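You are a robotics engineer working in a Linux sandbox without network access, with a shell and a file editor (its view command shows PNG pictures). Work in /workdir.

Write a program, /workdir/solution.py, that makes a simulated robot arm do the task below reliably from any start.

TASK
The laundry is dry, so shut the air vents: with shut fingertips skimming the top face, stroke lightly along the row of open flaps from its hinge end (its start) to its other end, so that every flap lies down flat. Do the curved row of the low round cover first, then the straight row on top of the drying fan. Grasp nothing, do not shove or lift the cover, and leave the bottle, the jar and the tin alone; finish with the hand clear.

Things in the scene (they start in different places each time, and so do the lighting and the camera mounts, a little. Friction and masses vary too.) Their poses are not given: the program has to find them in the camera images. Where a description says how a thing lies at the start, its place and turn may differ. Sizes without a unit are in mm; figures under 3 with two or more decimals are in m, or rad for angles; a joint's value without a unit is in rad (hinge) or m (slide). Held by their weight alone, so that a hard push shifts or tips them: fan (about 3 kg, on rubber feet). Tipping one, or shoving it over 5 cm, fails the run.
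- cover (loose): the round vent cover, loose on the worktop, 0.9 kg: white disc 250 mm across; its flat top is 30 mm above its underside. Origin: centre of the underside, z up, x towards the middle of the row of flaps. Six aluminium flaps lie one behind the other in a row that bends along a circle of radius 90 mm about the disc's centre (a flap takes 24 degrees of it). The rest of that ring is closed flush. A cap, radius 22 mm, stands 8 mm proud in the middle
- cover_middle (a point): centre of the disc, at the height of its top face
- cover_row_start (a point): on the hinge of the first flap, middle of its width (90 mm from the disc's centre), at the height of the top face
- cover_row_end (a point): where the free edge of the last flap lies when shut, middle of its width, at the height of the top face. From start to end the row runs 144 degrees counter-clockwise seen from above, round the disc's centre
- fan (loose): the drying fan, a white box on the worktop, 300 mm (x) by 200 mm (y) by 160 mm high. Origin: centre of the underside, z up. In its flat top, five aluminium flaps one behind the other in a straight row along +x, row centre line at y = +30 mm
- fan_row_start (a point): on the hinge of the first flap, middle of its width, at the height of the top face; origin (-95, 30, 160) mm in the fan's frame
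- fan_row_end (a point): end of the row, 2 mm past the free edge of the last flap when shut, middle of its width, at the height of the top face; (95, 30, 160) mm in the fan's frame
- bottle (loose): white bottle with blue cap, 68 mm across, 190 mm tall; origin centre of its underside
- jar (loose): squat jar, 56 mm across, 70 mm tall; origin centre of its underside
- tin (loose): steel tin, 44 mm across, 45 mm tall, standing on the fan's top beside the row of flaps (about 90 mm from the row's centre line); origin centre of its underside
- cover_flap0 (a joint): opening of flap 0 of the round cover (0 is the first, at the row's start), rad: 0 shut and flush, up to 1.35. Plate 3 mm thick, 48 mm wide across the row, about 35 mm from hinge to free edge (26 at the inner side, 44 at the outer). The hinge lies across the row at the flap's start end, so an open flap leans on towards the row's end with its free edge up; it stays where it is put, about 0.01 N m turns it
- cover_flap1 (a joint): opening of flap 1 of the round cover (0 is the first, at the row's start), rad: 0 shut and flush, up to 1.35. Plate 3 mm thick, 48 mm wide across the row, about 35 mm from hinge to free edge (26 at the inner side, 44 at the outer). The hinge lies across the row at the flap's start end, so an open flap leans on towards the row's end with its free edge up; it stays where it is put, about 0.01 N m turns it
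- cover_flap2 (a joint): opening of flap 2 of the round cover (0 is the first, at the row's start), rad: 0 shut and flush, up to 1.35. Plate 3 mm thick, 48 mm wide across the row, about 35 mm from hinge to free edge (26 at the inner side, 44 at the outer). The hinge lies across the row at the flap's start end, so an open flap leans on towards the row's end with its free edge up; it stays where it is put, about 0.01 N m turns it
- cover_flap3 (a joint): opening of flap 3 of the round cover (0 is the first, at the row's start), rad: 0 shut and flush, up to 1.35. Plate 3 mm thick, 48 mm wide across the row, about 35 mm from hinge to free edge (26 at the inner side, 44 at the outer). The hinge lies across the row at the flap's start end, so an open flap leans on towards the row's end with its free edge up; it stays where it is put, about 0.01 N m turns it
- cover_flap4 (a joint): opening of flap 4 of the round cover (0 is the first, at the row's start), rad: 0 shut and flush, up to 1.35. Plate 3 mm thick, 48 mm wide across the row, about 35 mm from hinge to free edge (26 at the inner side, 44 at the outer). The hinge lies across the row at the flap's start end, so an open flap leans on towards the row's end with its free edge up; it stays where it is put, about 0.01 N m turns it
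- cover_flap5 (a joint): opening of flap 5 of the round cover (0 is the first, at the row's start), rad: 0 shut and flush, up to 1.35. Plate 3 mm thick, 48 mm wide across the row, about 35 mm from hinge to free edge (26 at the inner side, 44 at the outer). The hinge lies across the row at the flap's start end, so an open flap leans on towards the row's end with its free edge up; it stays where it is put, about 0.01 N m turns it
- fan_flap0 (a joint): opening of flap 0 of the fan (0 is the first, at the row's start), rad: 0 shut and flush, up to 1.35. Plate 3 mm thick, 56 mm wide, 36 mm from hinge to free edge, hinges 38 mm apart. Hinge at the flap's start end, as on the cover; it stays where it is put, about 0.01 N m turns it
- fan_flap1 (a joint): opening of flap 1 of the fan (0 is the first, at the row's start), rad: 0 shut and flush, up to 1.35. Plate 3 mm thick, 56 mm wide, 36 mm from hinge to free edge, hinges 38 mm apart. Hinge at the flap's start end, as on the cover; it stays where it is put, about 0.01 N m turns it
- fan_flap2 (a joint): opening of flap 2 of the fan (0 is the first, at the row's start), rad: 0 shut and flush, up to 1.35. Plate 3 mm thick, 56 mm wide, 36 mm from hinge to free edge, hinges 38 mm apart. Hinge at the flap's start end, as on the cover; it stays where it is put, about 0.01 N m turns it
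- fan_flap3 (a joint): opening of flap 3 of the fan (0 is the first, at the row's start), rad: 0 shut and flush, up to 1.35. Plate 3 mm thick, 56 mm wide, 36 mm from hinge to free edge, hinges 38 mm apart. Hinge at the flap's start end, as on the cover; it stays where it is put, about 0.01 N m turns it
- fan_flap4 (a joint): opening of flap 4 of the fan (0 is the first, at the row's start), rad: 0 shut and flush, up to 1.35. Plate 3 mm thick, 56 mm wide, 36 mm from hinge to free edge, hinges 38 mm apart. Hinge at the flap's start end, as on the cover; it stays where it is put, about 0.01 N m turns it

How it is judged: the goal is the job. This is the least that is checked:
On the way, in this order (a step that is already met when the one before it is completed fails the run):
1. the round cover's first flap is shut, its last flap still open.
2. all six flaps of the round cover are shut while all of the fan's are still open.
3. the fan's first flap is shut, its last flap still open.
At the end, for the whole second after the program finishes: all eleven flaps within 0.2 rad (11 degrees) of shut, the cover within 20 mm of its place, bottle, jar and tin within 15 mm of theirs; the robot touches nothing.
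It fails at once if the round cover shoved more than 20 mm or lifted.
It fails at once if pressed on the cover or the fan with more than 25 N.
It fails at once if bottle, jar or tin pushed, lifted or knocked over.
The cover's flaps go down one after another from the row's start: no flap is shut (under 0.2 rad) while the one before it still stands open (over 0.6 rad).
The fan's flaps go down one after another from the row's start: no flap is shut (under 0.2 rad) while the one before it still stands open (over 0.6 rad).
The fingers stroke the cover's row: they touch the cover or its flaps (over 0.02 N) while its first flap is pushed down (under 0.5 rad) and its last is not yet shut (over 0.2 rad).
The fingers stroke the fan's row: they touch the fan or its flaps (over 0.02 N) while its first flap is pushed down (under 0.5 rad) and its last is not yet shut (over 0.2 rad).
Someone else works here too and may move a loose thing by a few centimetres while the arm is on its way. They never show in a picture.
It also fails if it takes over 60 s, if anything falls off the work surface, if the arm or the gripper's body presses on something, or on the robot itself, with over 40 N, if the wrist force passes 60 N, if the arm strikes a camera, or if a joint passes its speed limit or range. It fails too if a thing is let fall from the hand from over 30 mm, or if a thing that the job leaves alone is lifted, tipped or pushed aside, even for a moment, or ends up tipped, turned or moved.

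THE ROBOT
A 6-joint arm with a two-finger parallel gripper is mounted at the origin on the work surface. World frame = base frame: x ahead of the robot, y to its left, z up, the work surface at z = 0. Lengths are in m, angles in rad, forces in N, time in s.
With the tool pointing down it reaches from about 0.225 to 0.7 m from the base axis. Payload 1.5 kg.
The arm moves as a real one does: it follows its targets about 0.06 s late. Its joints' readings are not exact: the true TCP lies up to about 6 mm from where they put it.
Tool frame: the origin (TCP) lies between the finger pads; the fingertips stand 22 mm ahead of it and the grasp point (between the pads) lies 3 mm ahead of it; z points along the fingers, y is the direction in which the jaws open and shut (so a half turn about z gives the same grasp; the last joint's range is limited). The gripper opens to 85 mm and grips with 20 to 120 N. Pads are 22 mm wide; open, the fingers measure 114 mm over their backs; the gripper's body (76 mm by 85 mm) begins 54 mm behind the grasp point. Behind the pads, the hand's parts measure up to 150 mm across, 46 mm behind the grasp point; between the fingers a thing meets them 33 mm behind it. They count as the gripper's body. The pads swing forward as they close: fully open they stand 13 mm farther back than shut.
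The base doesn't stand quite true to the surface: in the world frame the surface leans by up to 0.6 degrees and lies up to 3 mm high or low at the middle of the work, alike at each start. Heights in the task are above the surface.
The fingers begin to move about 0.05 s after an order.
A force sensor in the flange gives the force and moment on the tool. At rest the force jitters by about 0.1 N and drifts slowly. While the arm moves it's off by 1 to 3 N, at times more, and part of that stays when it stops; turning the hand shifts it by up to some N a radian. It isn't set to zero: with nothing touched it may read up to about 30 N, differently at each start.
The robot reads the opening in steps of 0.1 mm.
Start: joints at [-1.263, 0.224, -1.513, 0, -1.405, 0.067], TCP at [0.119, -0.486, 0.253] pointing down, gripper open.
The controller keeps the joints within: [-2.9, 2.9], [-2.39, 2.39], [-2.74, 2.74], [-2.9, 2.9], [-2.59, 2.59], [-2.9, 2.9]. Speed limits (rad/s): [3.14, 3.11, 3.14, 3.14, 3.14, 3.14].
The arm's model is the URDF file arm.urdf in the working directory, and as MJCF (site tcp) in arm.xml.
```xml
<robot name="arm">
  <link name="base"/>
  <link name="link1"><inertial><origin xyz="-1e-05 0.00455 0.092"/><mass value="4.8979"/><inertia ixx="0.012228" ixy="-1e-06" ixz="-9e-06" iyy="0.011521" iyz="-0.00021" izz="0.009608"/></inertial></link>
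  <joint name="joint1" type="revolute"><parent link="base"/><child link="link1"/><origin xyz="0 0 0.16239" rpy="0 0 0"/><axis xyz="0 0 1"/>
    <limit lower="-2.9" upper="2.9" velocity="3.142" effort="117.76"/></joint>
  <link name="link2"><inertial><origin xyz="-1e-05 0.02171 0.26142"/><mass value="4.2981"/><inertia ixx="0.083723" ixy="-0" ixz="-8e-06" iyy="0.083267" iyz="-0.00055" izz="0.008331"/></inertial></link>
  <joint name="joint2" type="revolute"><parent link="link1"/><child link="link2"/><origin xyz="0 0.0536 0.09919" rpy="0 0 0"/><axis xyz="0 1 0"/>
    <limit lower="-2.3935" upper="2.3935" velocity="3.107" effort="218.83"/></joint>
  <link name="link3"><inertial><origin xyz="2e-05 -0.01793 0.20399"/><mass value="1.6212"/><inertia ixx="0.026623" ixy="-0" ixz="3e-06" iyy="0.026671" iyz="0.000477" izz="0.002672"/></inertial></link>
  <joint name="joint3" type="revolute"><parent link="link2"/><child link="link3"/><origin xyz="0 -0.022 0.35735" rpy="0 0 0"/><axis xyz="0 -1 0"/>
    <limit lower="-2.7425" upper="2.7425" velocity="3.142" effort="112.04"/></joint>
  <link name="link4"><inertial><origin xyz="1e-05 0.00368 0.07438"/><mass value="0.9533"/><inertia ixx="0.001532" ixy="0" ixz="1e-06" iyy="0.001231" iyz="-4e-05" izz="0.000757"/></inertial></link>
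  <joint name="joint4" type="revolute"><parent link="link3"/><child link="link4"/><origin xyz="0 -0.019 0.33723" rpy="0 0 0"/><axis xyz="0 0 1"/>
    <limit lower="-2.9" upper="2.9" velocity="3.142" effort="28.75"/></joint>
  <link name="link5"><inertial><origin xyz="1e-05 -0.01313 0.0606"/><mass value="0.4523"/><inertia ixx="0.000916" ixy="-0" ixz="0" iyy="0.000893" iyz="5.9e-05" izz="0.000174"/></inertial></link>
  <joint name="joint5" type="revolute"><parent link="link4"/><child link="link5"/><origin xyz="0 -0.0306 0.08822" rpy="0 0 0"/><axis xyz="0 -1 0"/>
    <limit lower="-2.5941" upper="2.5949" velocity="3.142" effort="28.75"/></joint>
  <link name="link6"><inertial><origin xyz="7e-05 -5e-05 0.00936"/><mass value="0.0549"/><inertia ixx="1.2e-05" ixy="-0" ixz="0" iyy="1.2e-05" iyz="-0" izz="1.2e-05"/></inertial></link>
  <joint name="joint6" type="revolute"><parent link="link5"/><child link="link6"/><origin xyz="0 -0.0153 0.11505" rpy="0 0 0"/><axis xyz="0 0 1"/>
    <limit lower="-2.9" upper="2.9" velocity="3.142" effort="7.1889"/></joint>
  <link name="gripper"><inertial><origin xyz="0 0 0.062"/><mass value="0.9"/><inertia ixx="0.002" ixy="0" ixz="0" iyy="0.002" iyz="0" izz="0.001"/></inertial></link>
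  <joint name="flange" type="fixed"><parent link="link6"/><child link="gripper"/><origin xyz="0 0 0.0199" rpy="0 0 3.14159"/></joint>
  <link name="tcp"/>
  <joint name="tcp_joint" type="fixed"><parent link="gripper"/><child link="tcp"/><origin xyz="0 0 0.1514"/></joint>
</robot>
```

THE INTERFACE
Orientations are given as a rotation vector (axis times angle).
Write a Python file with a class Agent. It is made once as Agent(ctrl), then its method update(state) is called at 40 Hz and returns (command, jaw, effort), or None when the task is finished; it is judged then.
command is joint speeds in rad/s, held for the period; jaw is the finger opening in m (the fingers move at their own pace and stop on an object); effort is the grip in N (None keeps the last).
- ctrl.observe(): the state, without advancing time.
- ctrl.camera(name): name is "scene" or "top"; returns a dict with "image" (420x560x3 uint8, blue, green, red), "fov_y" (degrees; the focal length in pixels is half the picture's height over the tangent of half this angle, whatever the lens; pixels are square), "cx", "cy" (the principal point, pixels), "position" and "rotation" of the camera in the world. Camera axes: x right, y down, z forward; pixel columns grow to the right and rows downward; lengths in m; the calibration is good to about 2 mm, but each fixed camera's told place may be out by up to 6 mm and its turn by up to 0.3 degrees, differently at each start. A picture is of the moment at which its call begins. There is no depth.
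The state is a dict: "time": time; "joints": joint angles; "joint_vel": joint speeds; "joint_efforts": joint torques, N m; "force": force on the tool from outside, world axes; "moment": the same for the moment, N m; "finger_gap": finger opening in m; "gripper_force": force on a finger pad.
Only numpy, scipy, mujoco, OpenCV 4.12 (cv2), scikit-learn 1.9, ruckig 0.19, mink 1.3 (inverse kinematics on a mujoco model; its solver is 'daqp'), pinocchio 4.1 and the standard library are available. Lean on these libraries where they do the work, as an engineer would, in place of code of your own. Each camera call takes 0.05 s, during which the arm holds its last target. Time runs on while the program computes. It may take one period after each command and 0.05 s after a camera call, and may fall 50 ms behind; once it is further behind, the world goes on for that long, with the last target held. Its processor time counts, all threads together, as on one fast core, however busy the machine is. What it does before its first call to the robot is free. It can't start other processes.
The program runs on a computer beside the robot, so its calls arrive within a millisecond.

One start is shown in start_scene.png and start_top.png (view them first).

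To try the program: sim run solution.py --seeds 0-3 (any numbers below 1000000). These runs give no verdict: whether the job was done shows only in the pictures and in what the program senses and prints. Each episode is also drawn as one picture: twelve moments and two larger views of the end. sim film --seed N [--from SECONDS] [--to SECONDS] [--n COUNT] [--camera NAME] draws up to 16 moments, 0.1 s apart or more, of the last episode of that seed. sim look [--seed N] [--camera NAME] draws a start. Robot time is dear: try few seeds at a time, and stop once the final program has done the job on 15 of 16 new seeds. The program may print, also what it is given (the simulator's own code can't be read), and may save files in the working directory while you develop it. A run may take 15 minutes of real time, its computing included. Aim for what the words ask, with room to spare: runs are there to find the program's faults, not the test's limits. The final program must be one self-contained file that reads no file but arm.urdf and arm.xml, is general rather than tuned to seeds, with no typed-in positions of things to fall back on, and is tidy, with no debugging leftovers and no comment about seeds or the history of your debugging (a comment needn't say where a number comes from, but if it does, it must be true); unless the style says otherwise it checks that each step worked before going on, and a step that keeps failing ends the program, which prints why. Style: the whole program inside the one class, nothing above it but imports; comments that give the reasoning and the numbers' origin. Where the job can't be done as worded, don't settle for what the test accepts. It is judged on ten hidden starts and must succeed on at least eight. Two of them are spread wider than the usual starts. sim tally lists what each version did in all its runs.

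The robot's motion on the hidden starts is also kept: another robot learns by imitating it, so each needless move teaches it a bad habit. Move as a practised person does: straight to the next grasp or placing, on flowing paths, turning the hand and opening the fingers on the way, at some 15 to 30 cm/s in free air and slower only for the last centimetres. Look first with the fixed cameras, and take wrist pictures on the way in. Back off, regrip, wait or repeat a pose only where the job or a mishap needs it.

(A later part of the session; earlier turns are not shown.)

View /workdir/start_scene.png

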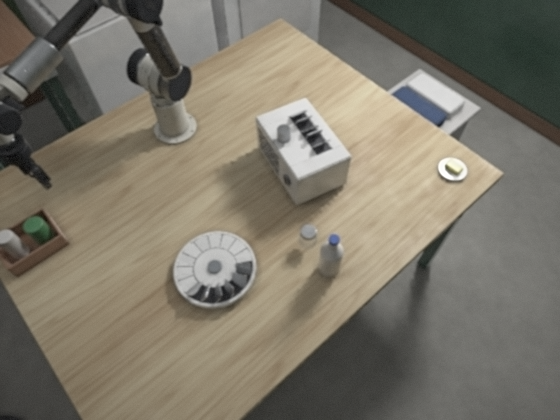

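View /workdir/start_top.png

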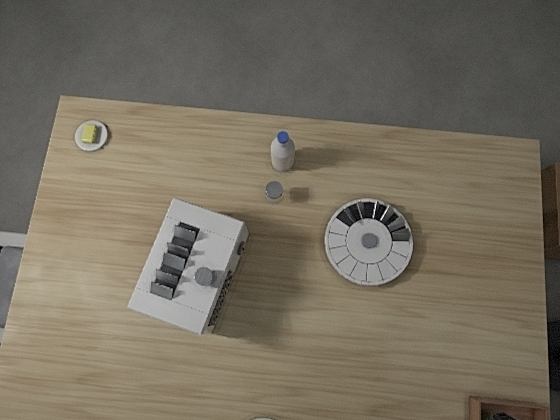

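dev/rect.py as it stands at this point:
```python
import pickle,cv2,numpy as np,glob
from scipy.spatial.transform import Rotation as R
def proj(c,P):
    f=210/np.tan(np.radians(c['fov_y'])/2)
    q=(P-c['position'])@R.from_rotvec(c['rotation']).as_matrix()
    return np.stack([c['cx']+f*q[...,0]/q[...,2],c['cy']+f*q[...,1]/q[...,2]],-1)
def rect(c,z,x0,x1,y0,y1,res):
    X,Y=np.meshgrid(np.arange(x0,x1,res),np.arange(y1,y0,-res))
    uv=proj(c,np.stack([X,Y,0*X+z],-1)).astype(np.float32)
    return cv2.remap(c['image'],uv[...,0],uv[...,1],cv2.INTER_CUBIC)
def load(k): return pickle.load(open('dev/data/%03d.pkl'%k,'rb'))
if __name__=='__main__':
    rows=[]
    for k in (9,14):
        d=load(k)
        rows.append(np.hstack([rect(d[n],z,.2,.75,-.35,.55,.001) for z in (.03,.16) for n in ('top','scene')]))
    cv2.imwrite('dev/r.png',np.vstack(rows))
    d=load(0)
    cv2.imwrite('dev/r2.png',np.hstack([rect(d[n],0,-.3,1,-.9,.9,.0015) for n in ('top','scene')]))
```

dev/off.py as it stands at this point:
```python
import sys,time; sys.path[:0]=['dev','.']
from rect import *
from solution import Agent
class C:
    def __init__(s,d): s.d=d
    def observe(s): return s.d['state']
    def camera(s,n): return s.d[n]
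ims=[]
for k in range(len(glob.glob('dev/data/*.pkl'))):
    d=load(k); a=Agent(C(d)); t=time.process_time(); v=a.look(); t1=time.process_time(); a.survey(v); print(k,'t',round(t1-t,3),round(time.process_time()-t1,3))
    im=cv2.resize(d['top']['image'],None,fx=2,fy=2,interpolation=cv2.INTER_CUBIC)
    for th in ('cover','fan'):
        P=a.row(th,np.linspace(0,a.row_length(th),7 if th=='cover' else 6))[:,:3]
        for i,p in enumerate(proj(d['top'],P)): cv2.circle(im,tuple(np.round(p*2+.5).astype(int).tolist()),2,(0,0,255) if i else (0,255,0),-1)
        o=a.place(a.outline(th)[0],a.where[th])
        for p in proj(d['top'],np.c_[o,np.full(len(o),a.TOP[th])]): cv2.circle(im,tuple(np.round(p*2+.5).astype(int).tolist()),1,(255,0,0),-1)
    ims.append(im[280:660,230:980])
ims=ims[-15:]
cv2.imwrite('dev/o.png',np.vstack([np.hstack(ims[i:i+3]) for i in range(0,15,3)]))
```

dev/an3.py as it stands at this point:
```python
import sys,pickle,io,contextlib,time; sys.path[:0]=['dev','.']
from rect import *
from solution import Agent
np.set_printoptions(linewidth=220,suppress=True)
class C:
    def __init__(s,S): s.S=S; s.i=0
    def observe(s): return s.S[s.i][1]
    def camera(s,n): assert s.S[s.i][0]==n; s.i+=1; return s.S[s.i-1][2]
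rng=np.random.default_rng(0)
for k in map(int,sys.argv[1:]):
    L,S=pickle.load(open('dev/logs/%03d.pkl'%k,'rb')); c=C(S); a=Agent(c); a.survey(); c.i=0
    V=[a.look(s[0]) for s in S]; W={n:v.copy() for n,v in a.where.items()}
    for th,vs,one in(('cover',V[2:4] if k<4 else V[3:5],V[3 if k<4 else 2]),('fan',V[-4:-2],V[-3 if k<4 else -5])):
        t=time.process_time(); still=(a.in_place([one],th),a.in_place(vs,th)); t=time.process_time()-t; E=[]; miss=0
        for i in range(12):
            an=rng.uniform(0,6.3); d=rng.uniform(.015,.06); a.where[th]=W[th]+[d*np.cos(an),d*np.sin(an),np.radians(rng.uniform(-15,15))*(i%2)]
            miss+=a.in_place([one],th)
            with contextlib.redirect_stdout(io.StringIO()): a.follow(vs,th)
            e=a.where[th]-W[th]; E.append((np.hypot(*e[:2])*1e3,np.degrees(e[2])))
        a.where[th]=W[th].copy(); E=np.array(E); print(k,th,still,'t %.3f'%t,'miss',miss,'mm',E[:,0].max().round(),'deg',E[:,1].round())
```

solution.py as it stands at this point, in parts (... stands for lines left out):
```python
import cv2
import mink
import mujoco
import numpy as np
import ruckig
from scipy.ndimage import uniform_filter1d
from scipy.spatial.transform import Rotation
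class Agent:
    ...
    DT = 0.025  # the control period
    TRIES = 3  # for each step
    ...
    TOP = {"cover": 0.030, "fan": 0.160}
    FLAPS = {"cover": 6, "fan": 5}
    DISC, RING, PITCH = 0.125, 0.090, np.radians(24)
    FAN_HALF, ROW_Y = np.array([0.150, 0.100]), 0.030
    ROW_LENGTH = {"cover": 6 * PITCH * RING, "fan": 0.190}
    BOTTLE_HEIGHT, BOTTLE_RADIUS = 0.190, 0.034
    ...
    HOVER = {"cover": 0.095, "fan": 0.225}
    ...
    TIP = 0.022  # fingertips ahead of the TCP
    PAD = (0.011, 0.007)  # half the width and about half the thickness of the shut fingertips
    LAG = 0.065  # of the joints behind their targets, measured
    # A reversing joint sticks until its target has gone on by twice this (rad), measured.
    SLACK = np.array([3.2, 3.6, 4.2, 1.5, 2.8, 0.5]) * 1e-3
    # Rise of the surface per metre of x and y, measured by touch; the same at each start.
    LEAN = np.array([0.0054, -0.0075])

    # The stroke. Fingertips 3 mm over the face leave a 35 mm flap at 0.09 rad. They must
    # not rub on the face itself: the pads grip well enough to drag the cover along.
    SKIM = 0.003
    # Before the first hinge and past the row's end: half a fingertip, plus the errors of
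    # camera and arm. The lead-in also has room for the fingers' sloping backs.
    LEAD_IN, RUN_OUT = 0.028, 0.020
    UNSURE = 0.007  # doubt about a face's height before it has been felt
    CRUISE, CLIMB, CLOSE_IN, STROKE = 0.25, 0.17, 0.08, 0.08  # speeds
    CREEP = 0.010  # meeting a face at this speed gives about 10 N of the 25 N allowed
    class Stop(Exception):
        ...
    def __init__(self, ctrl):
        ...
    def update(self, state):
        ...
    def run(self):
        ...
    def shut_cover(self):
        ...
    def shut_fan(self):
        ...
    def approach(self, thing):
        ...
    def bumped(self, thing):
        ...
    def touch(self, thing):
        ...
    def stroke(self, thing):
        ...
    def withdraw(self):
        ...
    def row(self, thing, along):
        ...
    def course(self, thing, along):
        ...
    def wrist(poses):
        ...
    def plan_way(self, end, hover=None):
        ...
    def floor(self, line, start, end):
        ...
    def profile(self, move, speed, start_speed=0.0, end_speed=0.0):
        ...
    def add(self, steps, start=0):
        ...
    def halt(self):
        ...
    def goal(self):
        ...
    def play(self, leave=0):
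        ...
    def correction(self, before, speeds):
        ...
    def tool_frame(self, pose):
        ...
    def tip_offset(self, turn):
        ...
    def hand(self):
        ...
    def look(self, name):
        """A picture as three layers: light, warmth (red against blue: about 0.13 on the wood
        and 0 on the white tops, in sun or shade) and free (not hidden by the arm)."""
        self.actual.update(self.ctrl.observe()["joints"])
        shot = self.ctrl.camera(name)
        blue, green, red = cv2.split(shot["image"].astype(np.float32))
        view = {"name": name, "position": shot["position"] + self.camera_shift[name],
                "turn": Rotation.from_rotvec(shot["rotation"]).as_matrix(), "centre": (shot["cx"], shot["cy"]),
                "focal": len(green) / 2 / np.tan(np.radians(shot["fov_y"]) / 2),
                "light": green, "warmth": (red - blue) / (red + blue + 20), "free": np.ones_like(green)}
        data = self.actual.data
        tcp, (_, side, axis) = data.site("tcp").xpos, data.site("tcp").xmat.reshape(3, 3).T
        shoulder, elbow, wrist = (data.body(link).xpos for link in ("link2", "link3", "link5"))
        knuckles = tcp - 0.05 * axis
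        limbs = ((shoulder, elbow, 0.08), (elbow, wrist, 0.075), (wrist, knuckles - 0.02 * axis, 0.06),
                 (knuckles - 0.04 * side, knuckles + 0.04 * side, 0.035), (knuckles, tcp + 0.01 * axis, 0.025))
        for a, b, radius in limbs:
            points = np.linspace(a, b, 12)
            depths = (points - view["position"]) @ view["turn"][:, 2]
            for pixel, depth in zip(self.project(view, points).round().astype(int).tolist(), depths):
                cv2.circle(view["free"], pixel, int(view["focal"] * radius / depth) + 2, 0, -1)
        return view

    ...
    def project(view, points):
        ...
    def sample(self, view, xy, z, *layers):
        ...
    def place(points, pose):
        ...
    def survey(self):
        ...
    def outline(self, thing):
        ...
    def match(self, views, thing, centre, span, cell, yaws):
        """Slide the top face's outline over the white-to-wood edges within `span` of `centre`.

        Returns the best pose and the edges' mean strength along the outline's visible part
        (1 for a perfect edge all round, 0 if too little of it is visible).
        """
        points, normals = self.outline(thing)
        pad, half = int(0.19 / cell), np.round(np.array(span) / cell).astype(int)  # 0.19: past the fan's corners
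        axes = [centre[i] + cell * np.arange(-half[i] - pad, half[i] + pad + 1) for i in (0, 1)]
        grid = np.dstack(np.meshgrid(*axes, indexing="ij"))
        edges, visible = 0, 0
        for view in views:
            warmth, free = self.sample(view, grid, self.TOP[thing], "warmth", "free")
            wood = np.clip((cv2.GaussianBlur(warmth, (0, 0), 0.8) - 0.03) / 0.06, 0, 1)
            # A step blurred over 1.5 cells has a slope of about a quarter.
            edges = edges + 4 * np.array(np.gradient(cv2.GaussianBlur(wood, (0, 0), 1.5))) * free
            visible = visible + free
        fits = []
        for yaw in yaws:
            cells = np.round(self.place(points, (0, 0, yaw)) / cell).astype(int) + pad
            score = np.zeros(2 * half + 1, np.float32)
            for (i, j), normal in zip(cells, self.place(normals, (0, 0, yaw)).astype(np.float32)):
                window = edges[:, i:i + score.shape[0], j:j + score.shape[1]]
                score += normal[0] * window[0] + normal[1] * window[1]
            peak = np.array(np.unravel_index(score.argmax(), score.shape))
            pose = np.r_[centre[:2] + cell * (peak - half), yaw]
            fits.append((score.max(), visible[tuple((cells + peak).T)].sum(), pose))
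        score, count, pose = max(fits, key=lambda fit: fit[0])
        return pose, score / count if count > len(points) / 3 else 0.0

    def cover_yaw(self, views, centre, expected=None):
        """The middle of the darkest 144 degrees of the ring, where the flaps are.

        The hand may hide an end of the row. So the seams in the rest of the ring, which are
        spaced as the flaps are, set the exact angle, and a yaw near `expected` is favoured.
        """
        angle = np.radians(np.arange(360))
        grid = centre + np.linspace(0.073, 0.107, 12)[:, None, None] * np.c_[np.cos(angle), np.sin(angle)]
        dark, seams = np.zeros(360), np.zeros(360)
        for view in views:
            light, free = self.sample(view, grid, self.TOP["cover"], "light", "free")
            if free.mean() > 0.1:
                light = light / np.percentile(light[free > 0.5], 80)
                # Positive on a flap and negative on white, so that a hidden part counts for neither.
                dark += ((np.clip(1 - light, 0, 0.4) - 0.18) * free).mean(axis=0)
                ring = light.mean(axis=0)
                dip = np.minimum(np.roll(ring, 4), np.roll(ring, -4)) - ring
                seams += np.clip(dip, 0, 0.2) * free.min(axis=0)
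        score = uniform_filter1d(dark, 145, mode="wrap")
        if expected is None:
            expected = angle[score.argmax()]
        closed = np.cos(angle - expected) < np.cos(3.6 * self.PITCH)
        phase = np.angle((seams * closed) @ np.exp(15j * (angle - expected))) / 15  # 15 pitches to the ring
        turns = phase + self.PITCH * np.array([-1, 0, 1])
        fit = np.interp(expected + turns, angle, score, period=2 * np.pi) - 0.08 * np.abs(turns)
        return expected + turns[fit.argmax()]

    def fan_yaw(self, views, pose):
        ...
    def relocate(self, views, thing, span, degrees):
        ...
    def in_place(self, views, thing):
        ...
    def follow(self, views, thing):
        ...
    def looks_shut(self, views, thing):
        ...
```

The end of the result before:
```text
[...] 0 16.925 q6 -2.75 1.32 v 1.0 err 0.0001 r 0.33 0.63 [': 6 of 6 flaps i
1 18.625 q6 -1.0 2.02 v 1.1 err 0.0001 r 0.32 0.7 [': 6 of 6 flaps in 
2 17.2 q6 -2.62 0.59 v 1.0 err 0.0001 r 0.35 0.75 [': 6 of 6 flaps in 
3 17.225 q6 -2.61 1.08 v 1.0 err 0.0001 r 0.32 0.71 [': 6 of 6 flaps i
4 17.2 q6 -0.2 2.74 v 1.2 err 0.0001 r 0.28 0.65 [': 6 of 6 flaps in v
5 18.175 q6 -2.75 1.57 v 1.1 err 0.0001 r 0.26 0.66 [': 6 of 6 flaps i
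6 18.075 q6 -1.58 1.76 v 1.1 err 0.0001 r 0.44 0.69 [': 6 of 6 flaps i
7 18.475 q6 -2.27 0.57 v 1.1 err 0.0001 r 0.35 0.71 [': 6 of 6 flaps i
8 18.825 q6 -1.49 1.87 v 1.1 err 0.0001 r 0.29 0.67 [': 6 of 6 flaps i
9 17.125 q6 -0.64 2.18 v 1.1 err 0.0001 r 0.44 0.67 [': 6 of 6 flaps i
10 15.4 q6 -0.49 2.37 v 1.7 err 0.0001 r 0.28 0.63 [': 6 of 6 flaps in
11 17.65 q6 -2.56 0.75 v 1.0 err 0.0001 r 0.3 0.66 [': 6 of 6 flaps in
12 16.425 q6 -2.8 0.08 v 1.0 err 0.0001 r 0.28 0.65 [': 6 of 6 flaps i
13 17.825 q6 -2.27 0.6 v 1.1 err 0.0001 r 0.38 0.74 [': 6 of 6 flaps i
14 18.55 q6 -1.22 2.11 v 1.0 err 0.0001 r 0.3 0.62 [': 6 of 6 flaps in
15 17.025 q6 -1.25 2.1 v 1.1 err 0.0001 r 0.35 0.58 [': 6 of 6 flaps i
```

```bash
cd /workdir; cat > dev/hov.py <<'E'
import sys; ks=sys.argv[1:]; sys.argv=sys.argv[:1]
exec(open('dev/an3.py').read().split('rng=')[0])
rows=[]
for k in ks:
    L,S=pickle.load(open('dev/logs/%03d.pkl'%int(k),'rb')); c=C(S); a=Agent(c); a.survey(); c.i=0
    V=[a.look(s[0]) for s in S]; r=[]
    for th,ii in(('cover',(0,3,4)),('fan',(-4,-3))):
      for i in ii:
        g=np.dstack(np.meshgrid(np.arange(-.19,.19,.001),np.arange(.16,-.16,-.001))); V[i]['im']=S[i][2]['image']
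        im,f=a.sample(V[i],a.place(g,a.where[th]),a.TOP[th],'im','free'); im[...,2][f<.5]=np.minimum(im[...,2][f<.5],190)+60; r.append(im)
    rows.append(np.hstack(r))
cv2.imwrite('dev/h.png',np.vstack(rows))
E
python3 dev/hov.py 5 6 9 7
```

View /workdir/dev/h.png

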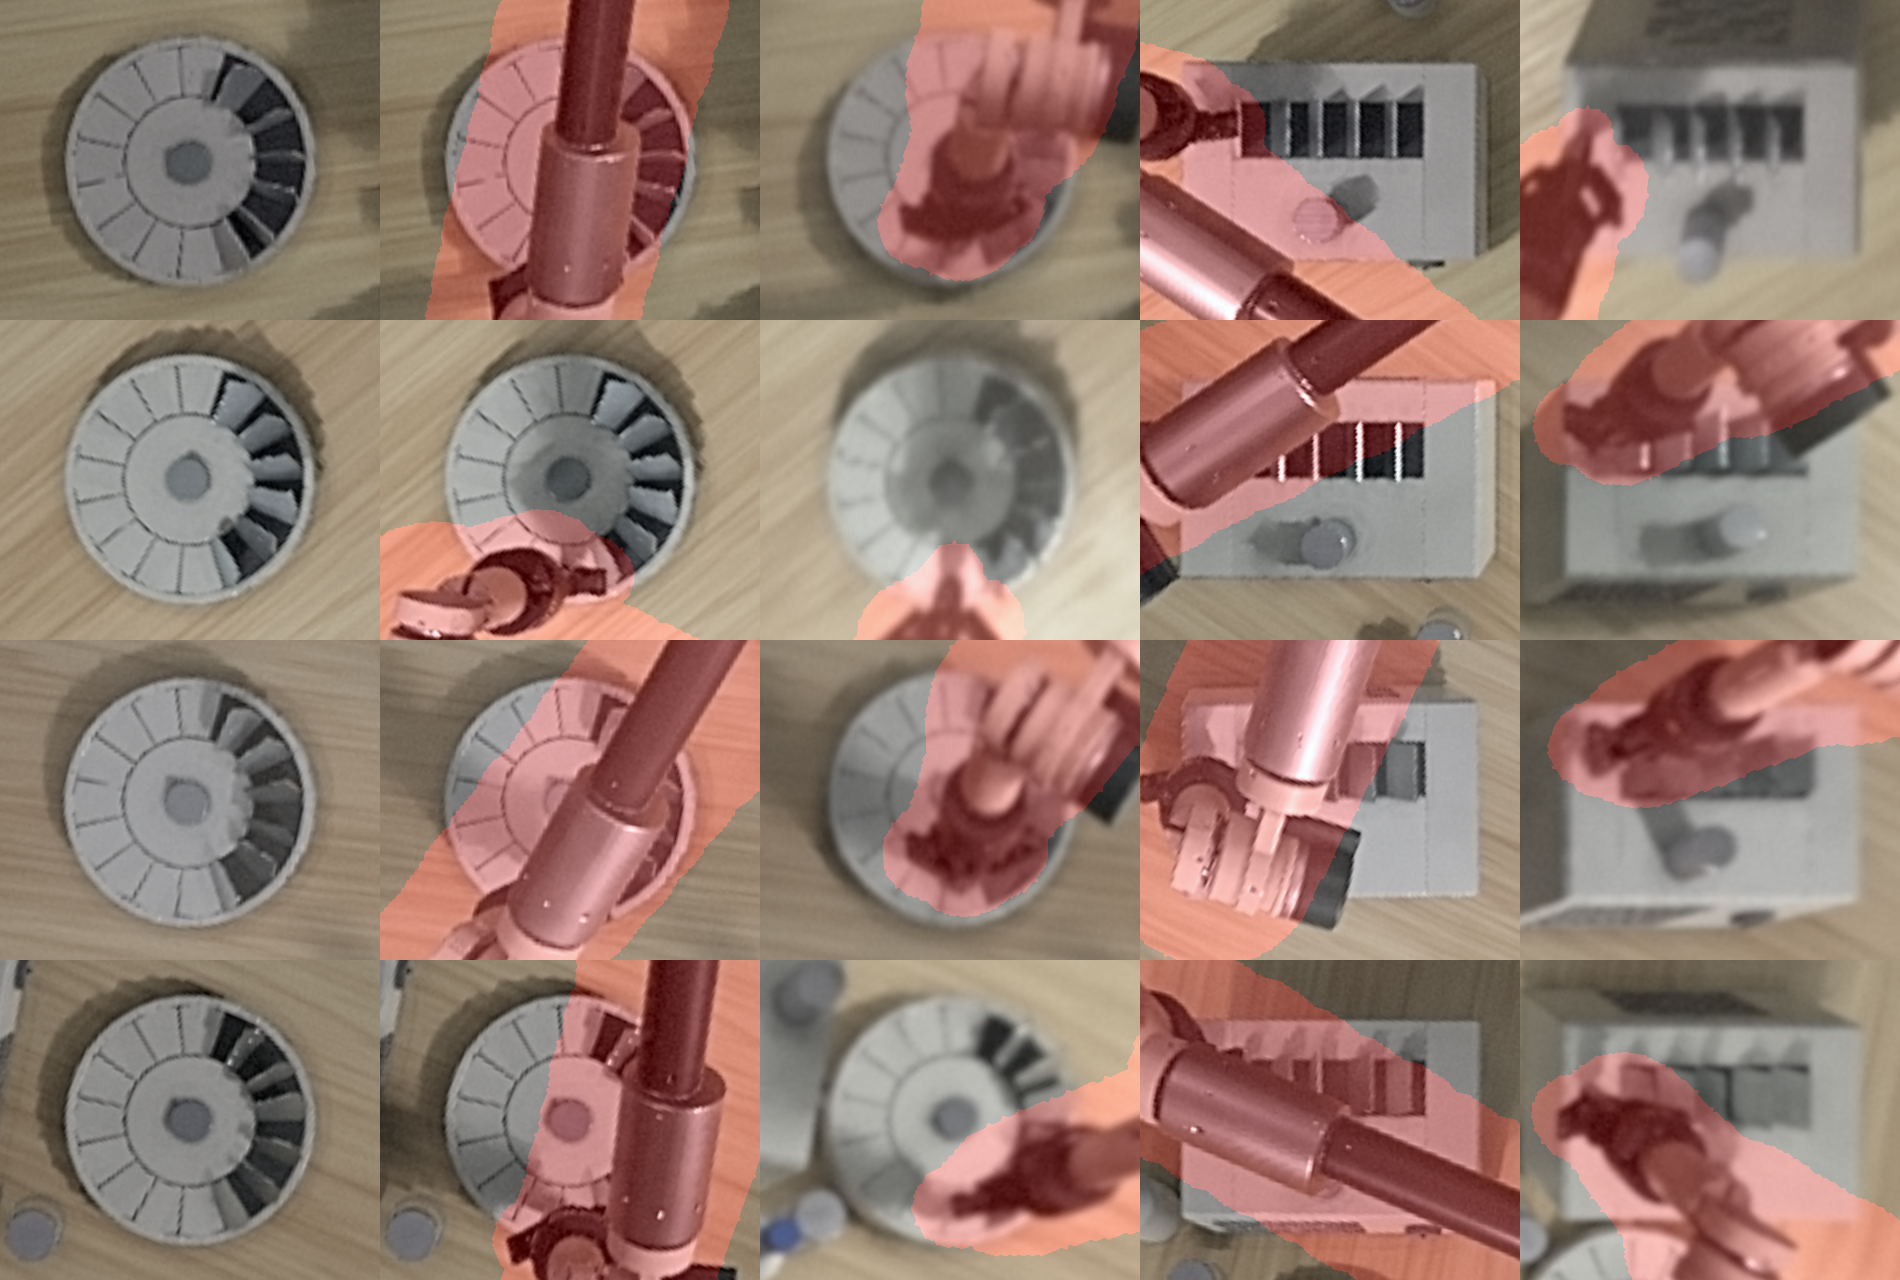

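```bash
cd /workdir; python3 - <<'E'
s=open('solution.py').read()
def rep(a,b):
    global s
    assert s.count(a)==1,a
    s=s.replace(a,b)
def between(a,b,new):
    global s
    i=s.index(a); j=s.index(b,i); s=s[:i]+new+s[j:]
between("        data = self.actual.data\n        tcp, (_, side","            depths =","""        for link, a, b, radius in self.LIMBS:
            body = self.actual.data.body(link)
            points = body.xpos + np.linspace(a, b, 12) @ body.xmat.reshape(3, 3).T
""")
rep("""
    # The stroke. Fingertips""","""    # What the arm hides, as capsules (link, end, end, radius) sized from the pictures.
    LIMBS = (("link2", (0, 0, 0), (0, 0, 0.36), 0.08),
             ("link4", (0, 0, -0.33), (0, 0, -0.05), 0.028),
             ("link4", (0, 0, -0.05), (0, 0, 0.08), 0.042),
             ("link5", (0, -0.01, 0), (0, 0.08, 0), 0.045),
             ("link5", (0, -0.015, 0), (0, -0.015, 0.12), 0.038),
             ("gripper", (0, 0, 0.02), (0, 0, 0.08), 0.045),
             ("gripper", (0, -0.045, 0.10), (0, 0.045, 0.10), 0.033),
             ("gripper", (0, 0, 0.11), (0, 0, 0.16), 0.023))

    # The stroke. Fingertips""")
between("        grid = centre + np.linspace(0.073","                ring = light.mean","""        rays = np.c_[np.cos(angle), np.sin(angle)]
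        flaps, inner = (centre + np.linspace(*band, 12)[:, None, None] * rays for band in ((0.073, 0.107), (0.04, 0.055)))
        dark, seams = np.zeros(360), np.zeros(360)
        for view in views:
            light, free = self.sample(view, flaps, self.TOP["cover"], "light", "free")
            if free.mean() > 0.1:
                # The white just inside the ring shares the ring's shade, such as the arm's shadow.
                white, white_free = self.sample(view, inner, self.TOP["cover"], "light", "free")
                white = np.where(white_free.min(axis=0) > 0.5, white.mean(axis=0), np.percentile(light[free > 0.5], 80))
                light = light / (white + 1)
                # Positive on a flap and negative on white, so that a hidden part counts for neither.
                dark += ((np.clip(1 - light, 0, 0.4) - 0.16) * free).mean(axis=0)
""")
rep("""            edges = edges + 4 * np.array(np.gradient(cv2.GaussianBlur(wood, (0, 0), 1.5))) * free
            visible = visible + free
""","""            weight = free * (1.0 if view["name"] == "top" else 0.6)  # from the side, a wall's foot is an edge too
            edges = edges + 4 * np.array(np.gradient(cv2.GaussianBlur(wood, (0, 0), 1.5))) * weight
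            visible = visible + weight
""")
rep("count > len(points) / 3","count > len(points) / 6")
open('solution.py','w').write(s)
E
OMP_NUM_THREADS=1 python3 dev/an3.py 2 3 4 5 6 7 8 9; python3 dev/hov.py 5 6 9 7 8
cat > dev/off.py <<'E'
import sys; sys.path[:0]=['dev','.']
from rect import *
from solution import Agent
class C:
    def __init__(s,d): s.d=d
    def observe(s): return s.d['state']
    def camera(s,n): return s.d[n]
for k in range(16):
    a=Agent(C(load(k))); a.survey(); print(k,a.where['cover'].round(3),a.where['fan'].round(3))
E
python3 dev/off.py
```

View /workdir/dev/h.png

```text
2 cover (np.True_, np.True_) t 0.010 miss 0 mm 3.0 deg [1. 1. 2. 1. 1. 1. 1. 1. 2. 1. 2. 2.]
2 fan (np.True_, np.True_) t 0.039 miss 0 mm 3.0 deg [ 0.  1.  0. -0.  0. -1.  0.  1.  0. -1.  0. -1.]
3 cover (np.True_, np.True_) t 0.011 miss 0 mm 3.0 deg [-1. -1. -1.  1. -0. -0. -1. -0. -0.  1. -0. -1.]
3 fan (np.True_, np.True_) t 0.047 miss 0 mm 3.0 deg [ 0. -1.  0. -1.  0.  0.  0. -0.  0. -0.  0. -1.]
4 cover (np.True_, np.True_) t 0.012 miss 0 mm 3.0 deg [-0. -1. -1. -1. -1.  1.  0.  1. -1.  0. -2. -1.]
4 fan (np.True_, np.True_) t 0.037 miss 0 mm 3.0 deg [0. 0. 0. 1. 0. 0. 0. 1. 0. 1. 0. 1.]
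5 cover (np.True_, np.True_) t 0.012 miss 0 mm 3.0 deg [  2. -23.  -0.   0.   1.   1.   2.   2.   0.   0.  -0.  -0.]
5 fan (np.True_, np.True_) t 0.042 miss 0 mm 4.0 deg [ 0. -0.  0. -0.  0. -1.  0.  0.  0. -0.  0.  0.]
6 cover (np.True_, np.True_) t 0.012 miss 0 mm 3.0 deg [ 1.  0.  0.  1.  1. -0. -0.  1. -0.  1.  1. -0.]
6 fan (np.True_, np.True_) t 0.040 miss 0 mm 8.0 deg [-2. -1. -2. -0. -2. -2. -2. -2. -2. -2. -2. -2.]
7 cover (np.True_, np.True_) t 0.012 miss 0 mm 4.0 deg [ 1.  0.  0.  0. -1. -1.  1.  0.  0. -0.  1. -0.]
7 fan (np.True_, np.True_) t 0.048 miss 0 mm 3.0 deg [ 2. -1.  2.  2.  2.  0.  0. -0.  2.  1.  2. -1.]
8 cover (np.True_, np.True_) t 0.016 miss 0 mm 4.0 deg [-0.  1. -1.  1.  0. -2.  0. -0.  0. -0. -1. -1.]
8 fan (np.True_, np.True_) t 0.041 miss 0 mm 5.0 deg [ 0.  1.  0. -1.  0.  1.  0.  0.  0.  1.  0.  1.]
9 cover (np.True_, np.True_) t 0.011 miss 0 mm 3.0 deg [-0.  1.  1. -0.  2.  1.  1.  1. -0. -0.  1.  1.]
9 fan (np.True_, np.True_) t 0.025 miss 0 mm 6.0 deg [ 0. -1.  0. -1.  0. -1.  0. -1.  0. -0.  0. -1.]
0 [ 0.525 -0.272  3.116] [0.545 0.2   1.414]
1 [0.529 0.313 0.008] [ 0.52  -0.192  5.358]
2 [ 0.538 -0.245  3.83 ] [0.545 0.318 3.595]
3 [ 0.596 -0.287  3.35 ] [0.507 0.139 4.294]
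4 [0.422 0.237 5.622] [ 0.549 -0.178  4.084]
5 [0.446 0.279 3.94 ] [ 0.465 -0.312  3.578]
6 [ 0.594 -0.13   2.932] [0.546 0.333 5.219]
7 [0.428 0.206 1.457] [ 0.597 -0.271  1.728]
8 [0.498 0.272 3.55 ] [ 0.462 -0.327  2.068]
9 [ 0.561 -0.101  5.42 ] [0.554 0.252 5.341]
10 [ 0.479 -0.257  4.936] [0.459 0.11  1.693]
11 [0.534 0.247 4.575] [ 0.484 -0.227  3.543]
12 [ 0.448 -0.334  0.999] [0.471 0.153 3.997]
13 [0.449 0.139 1.238] [ 0.547 -0.299  3.229]
14 [0.557 0.17  3.092] [ 0.492 -0.155  1.152]
15 [ 0.453 -0.304  2.224] [0.483 0.116 5.009]
```

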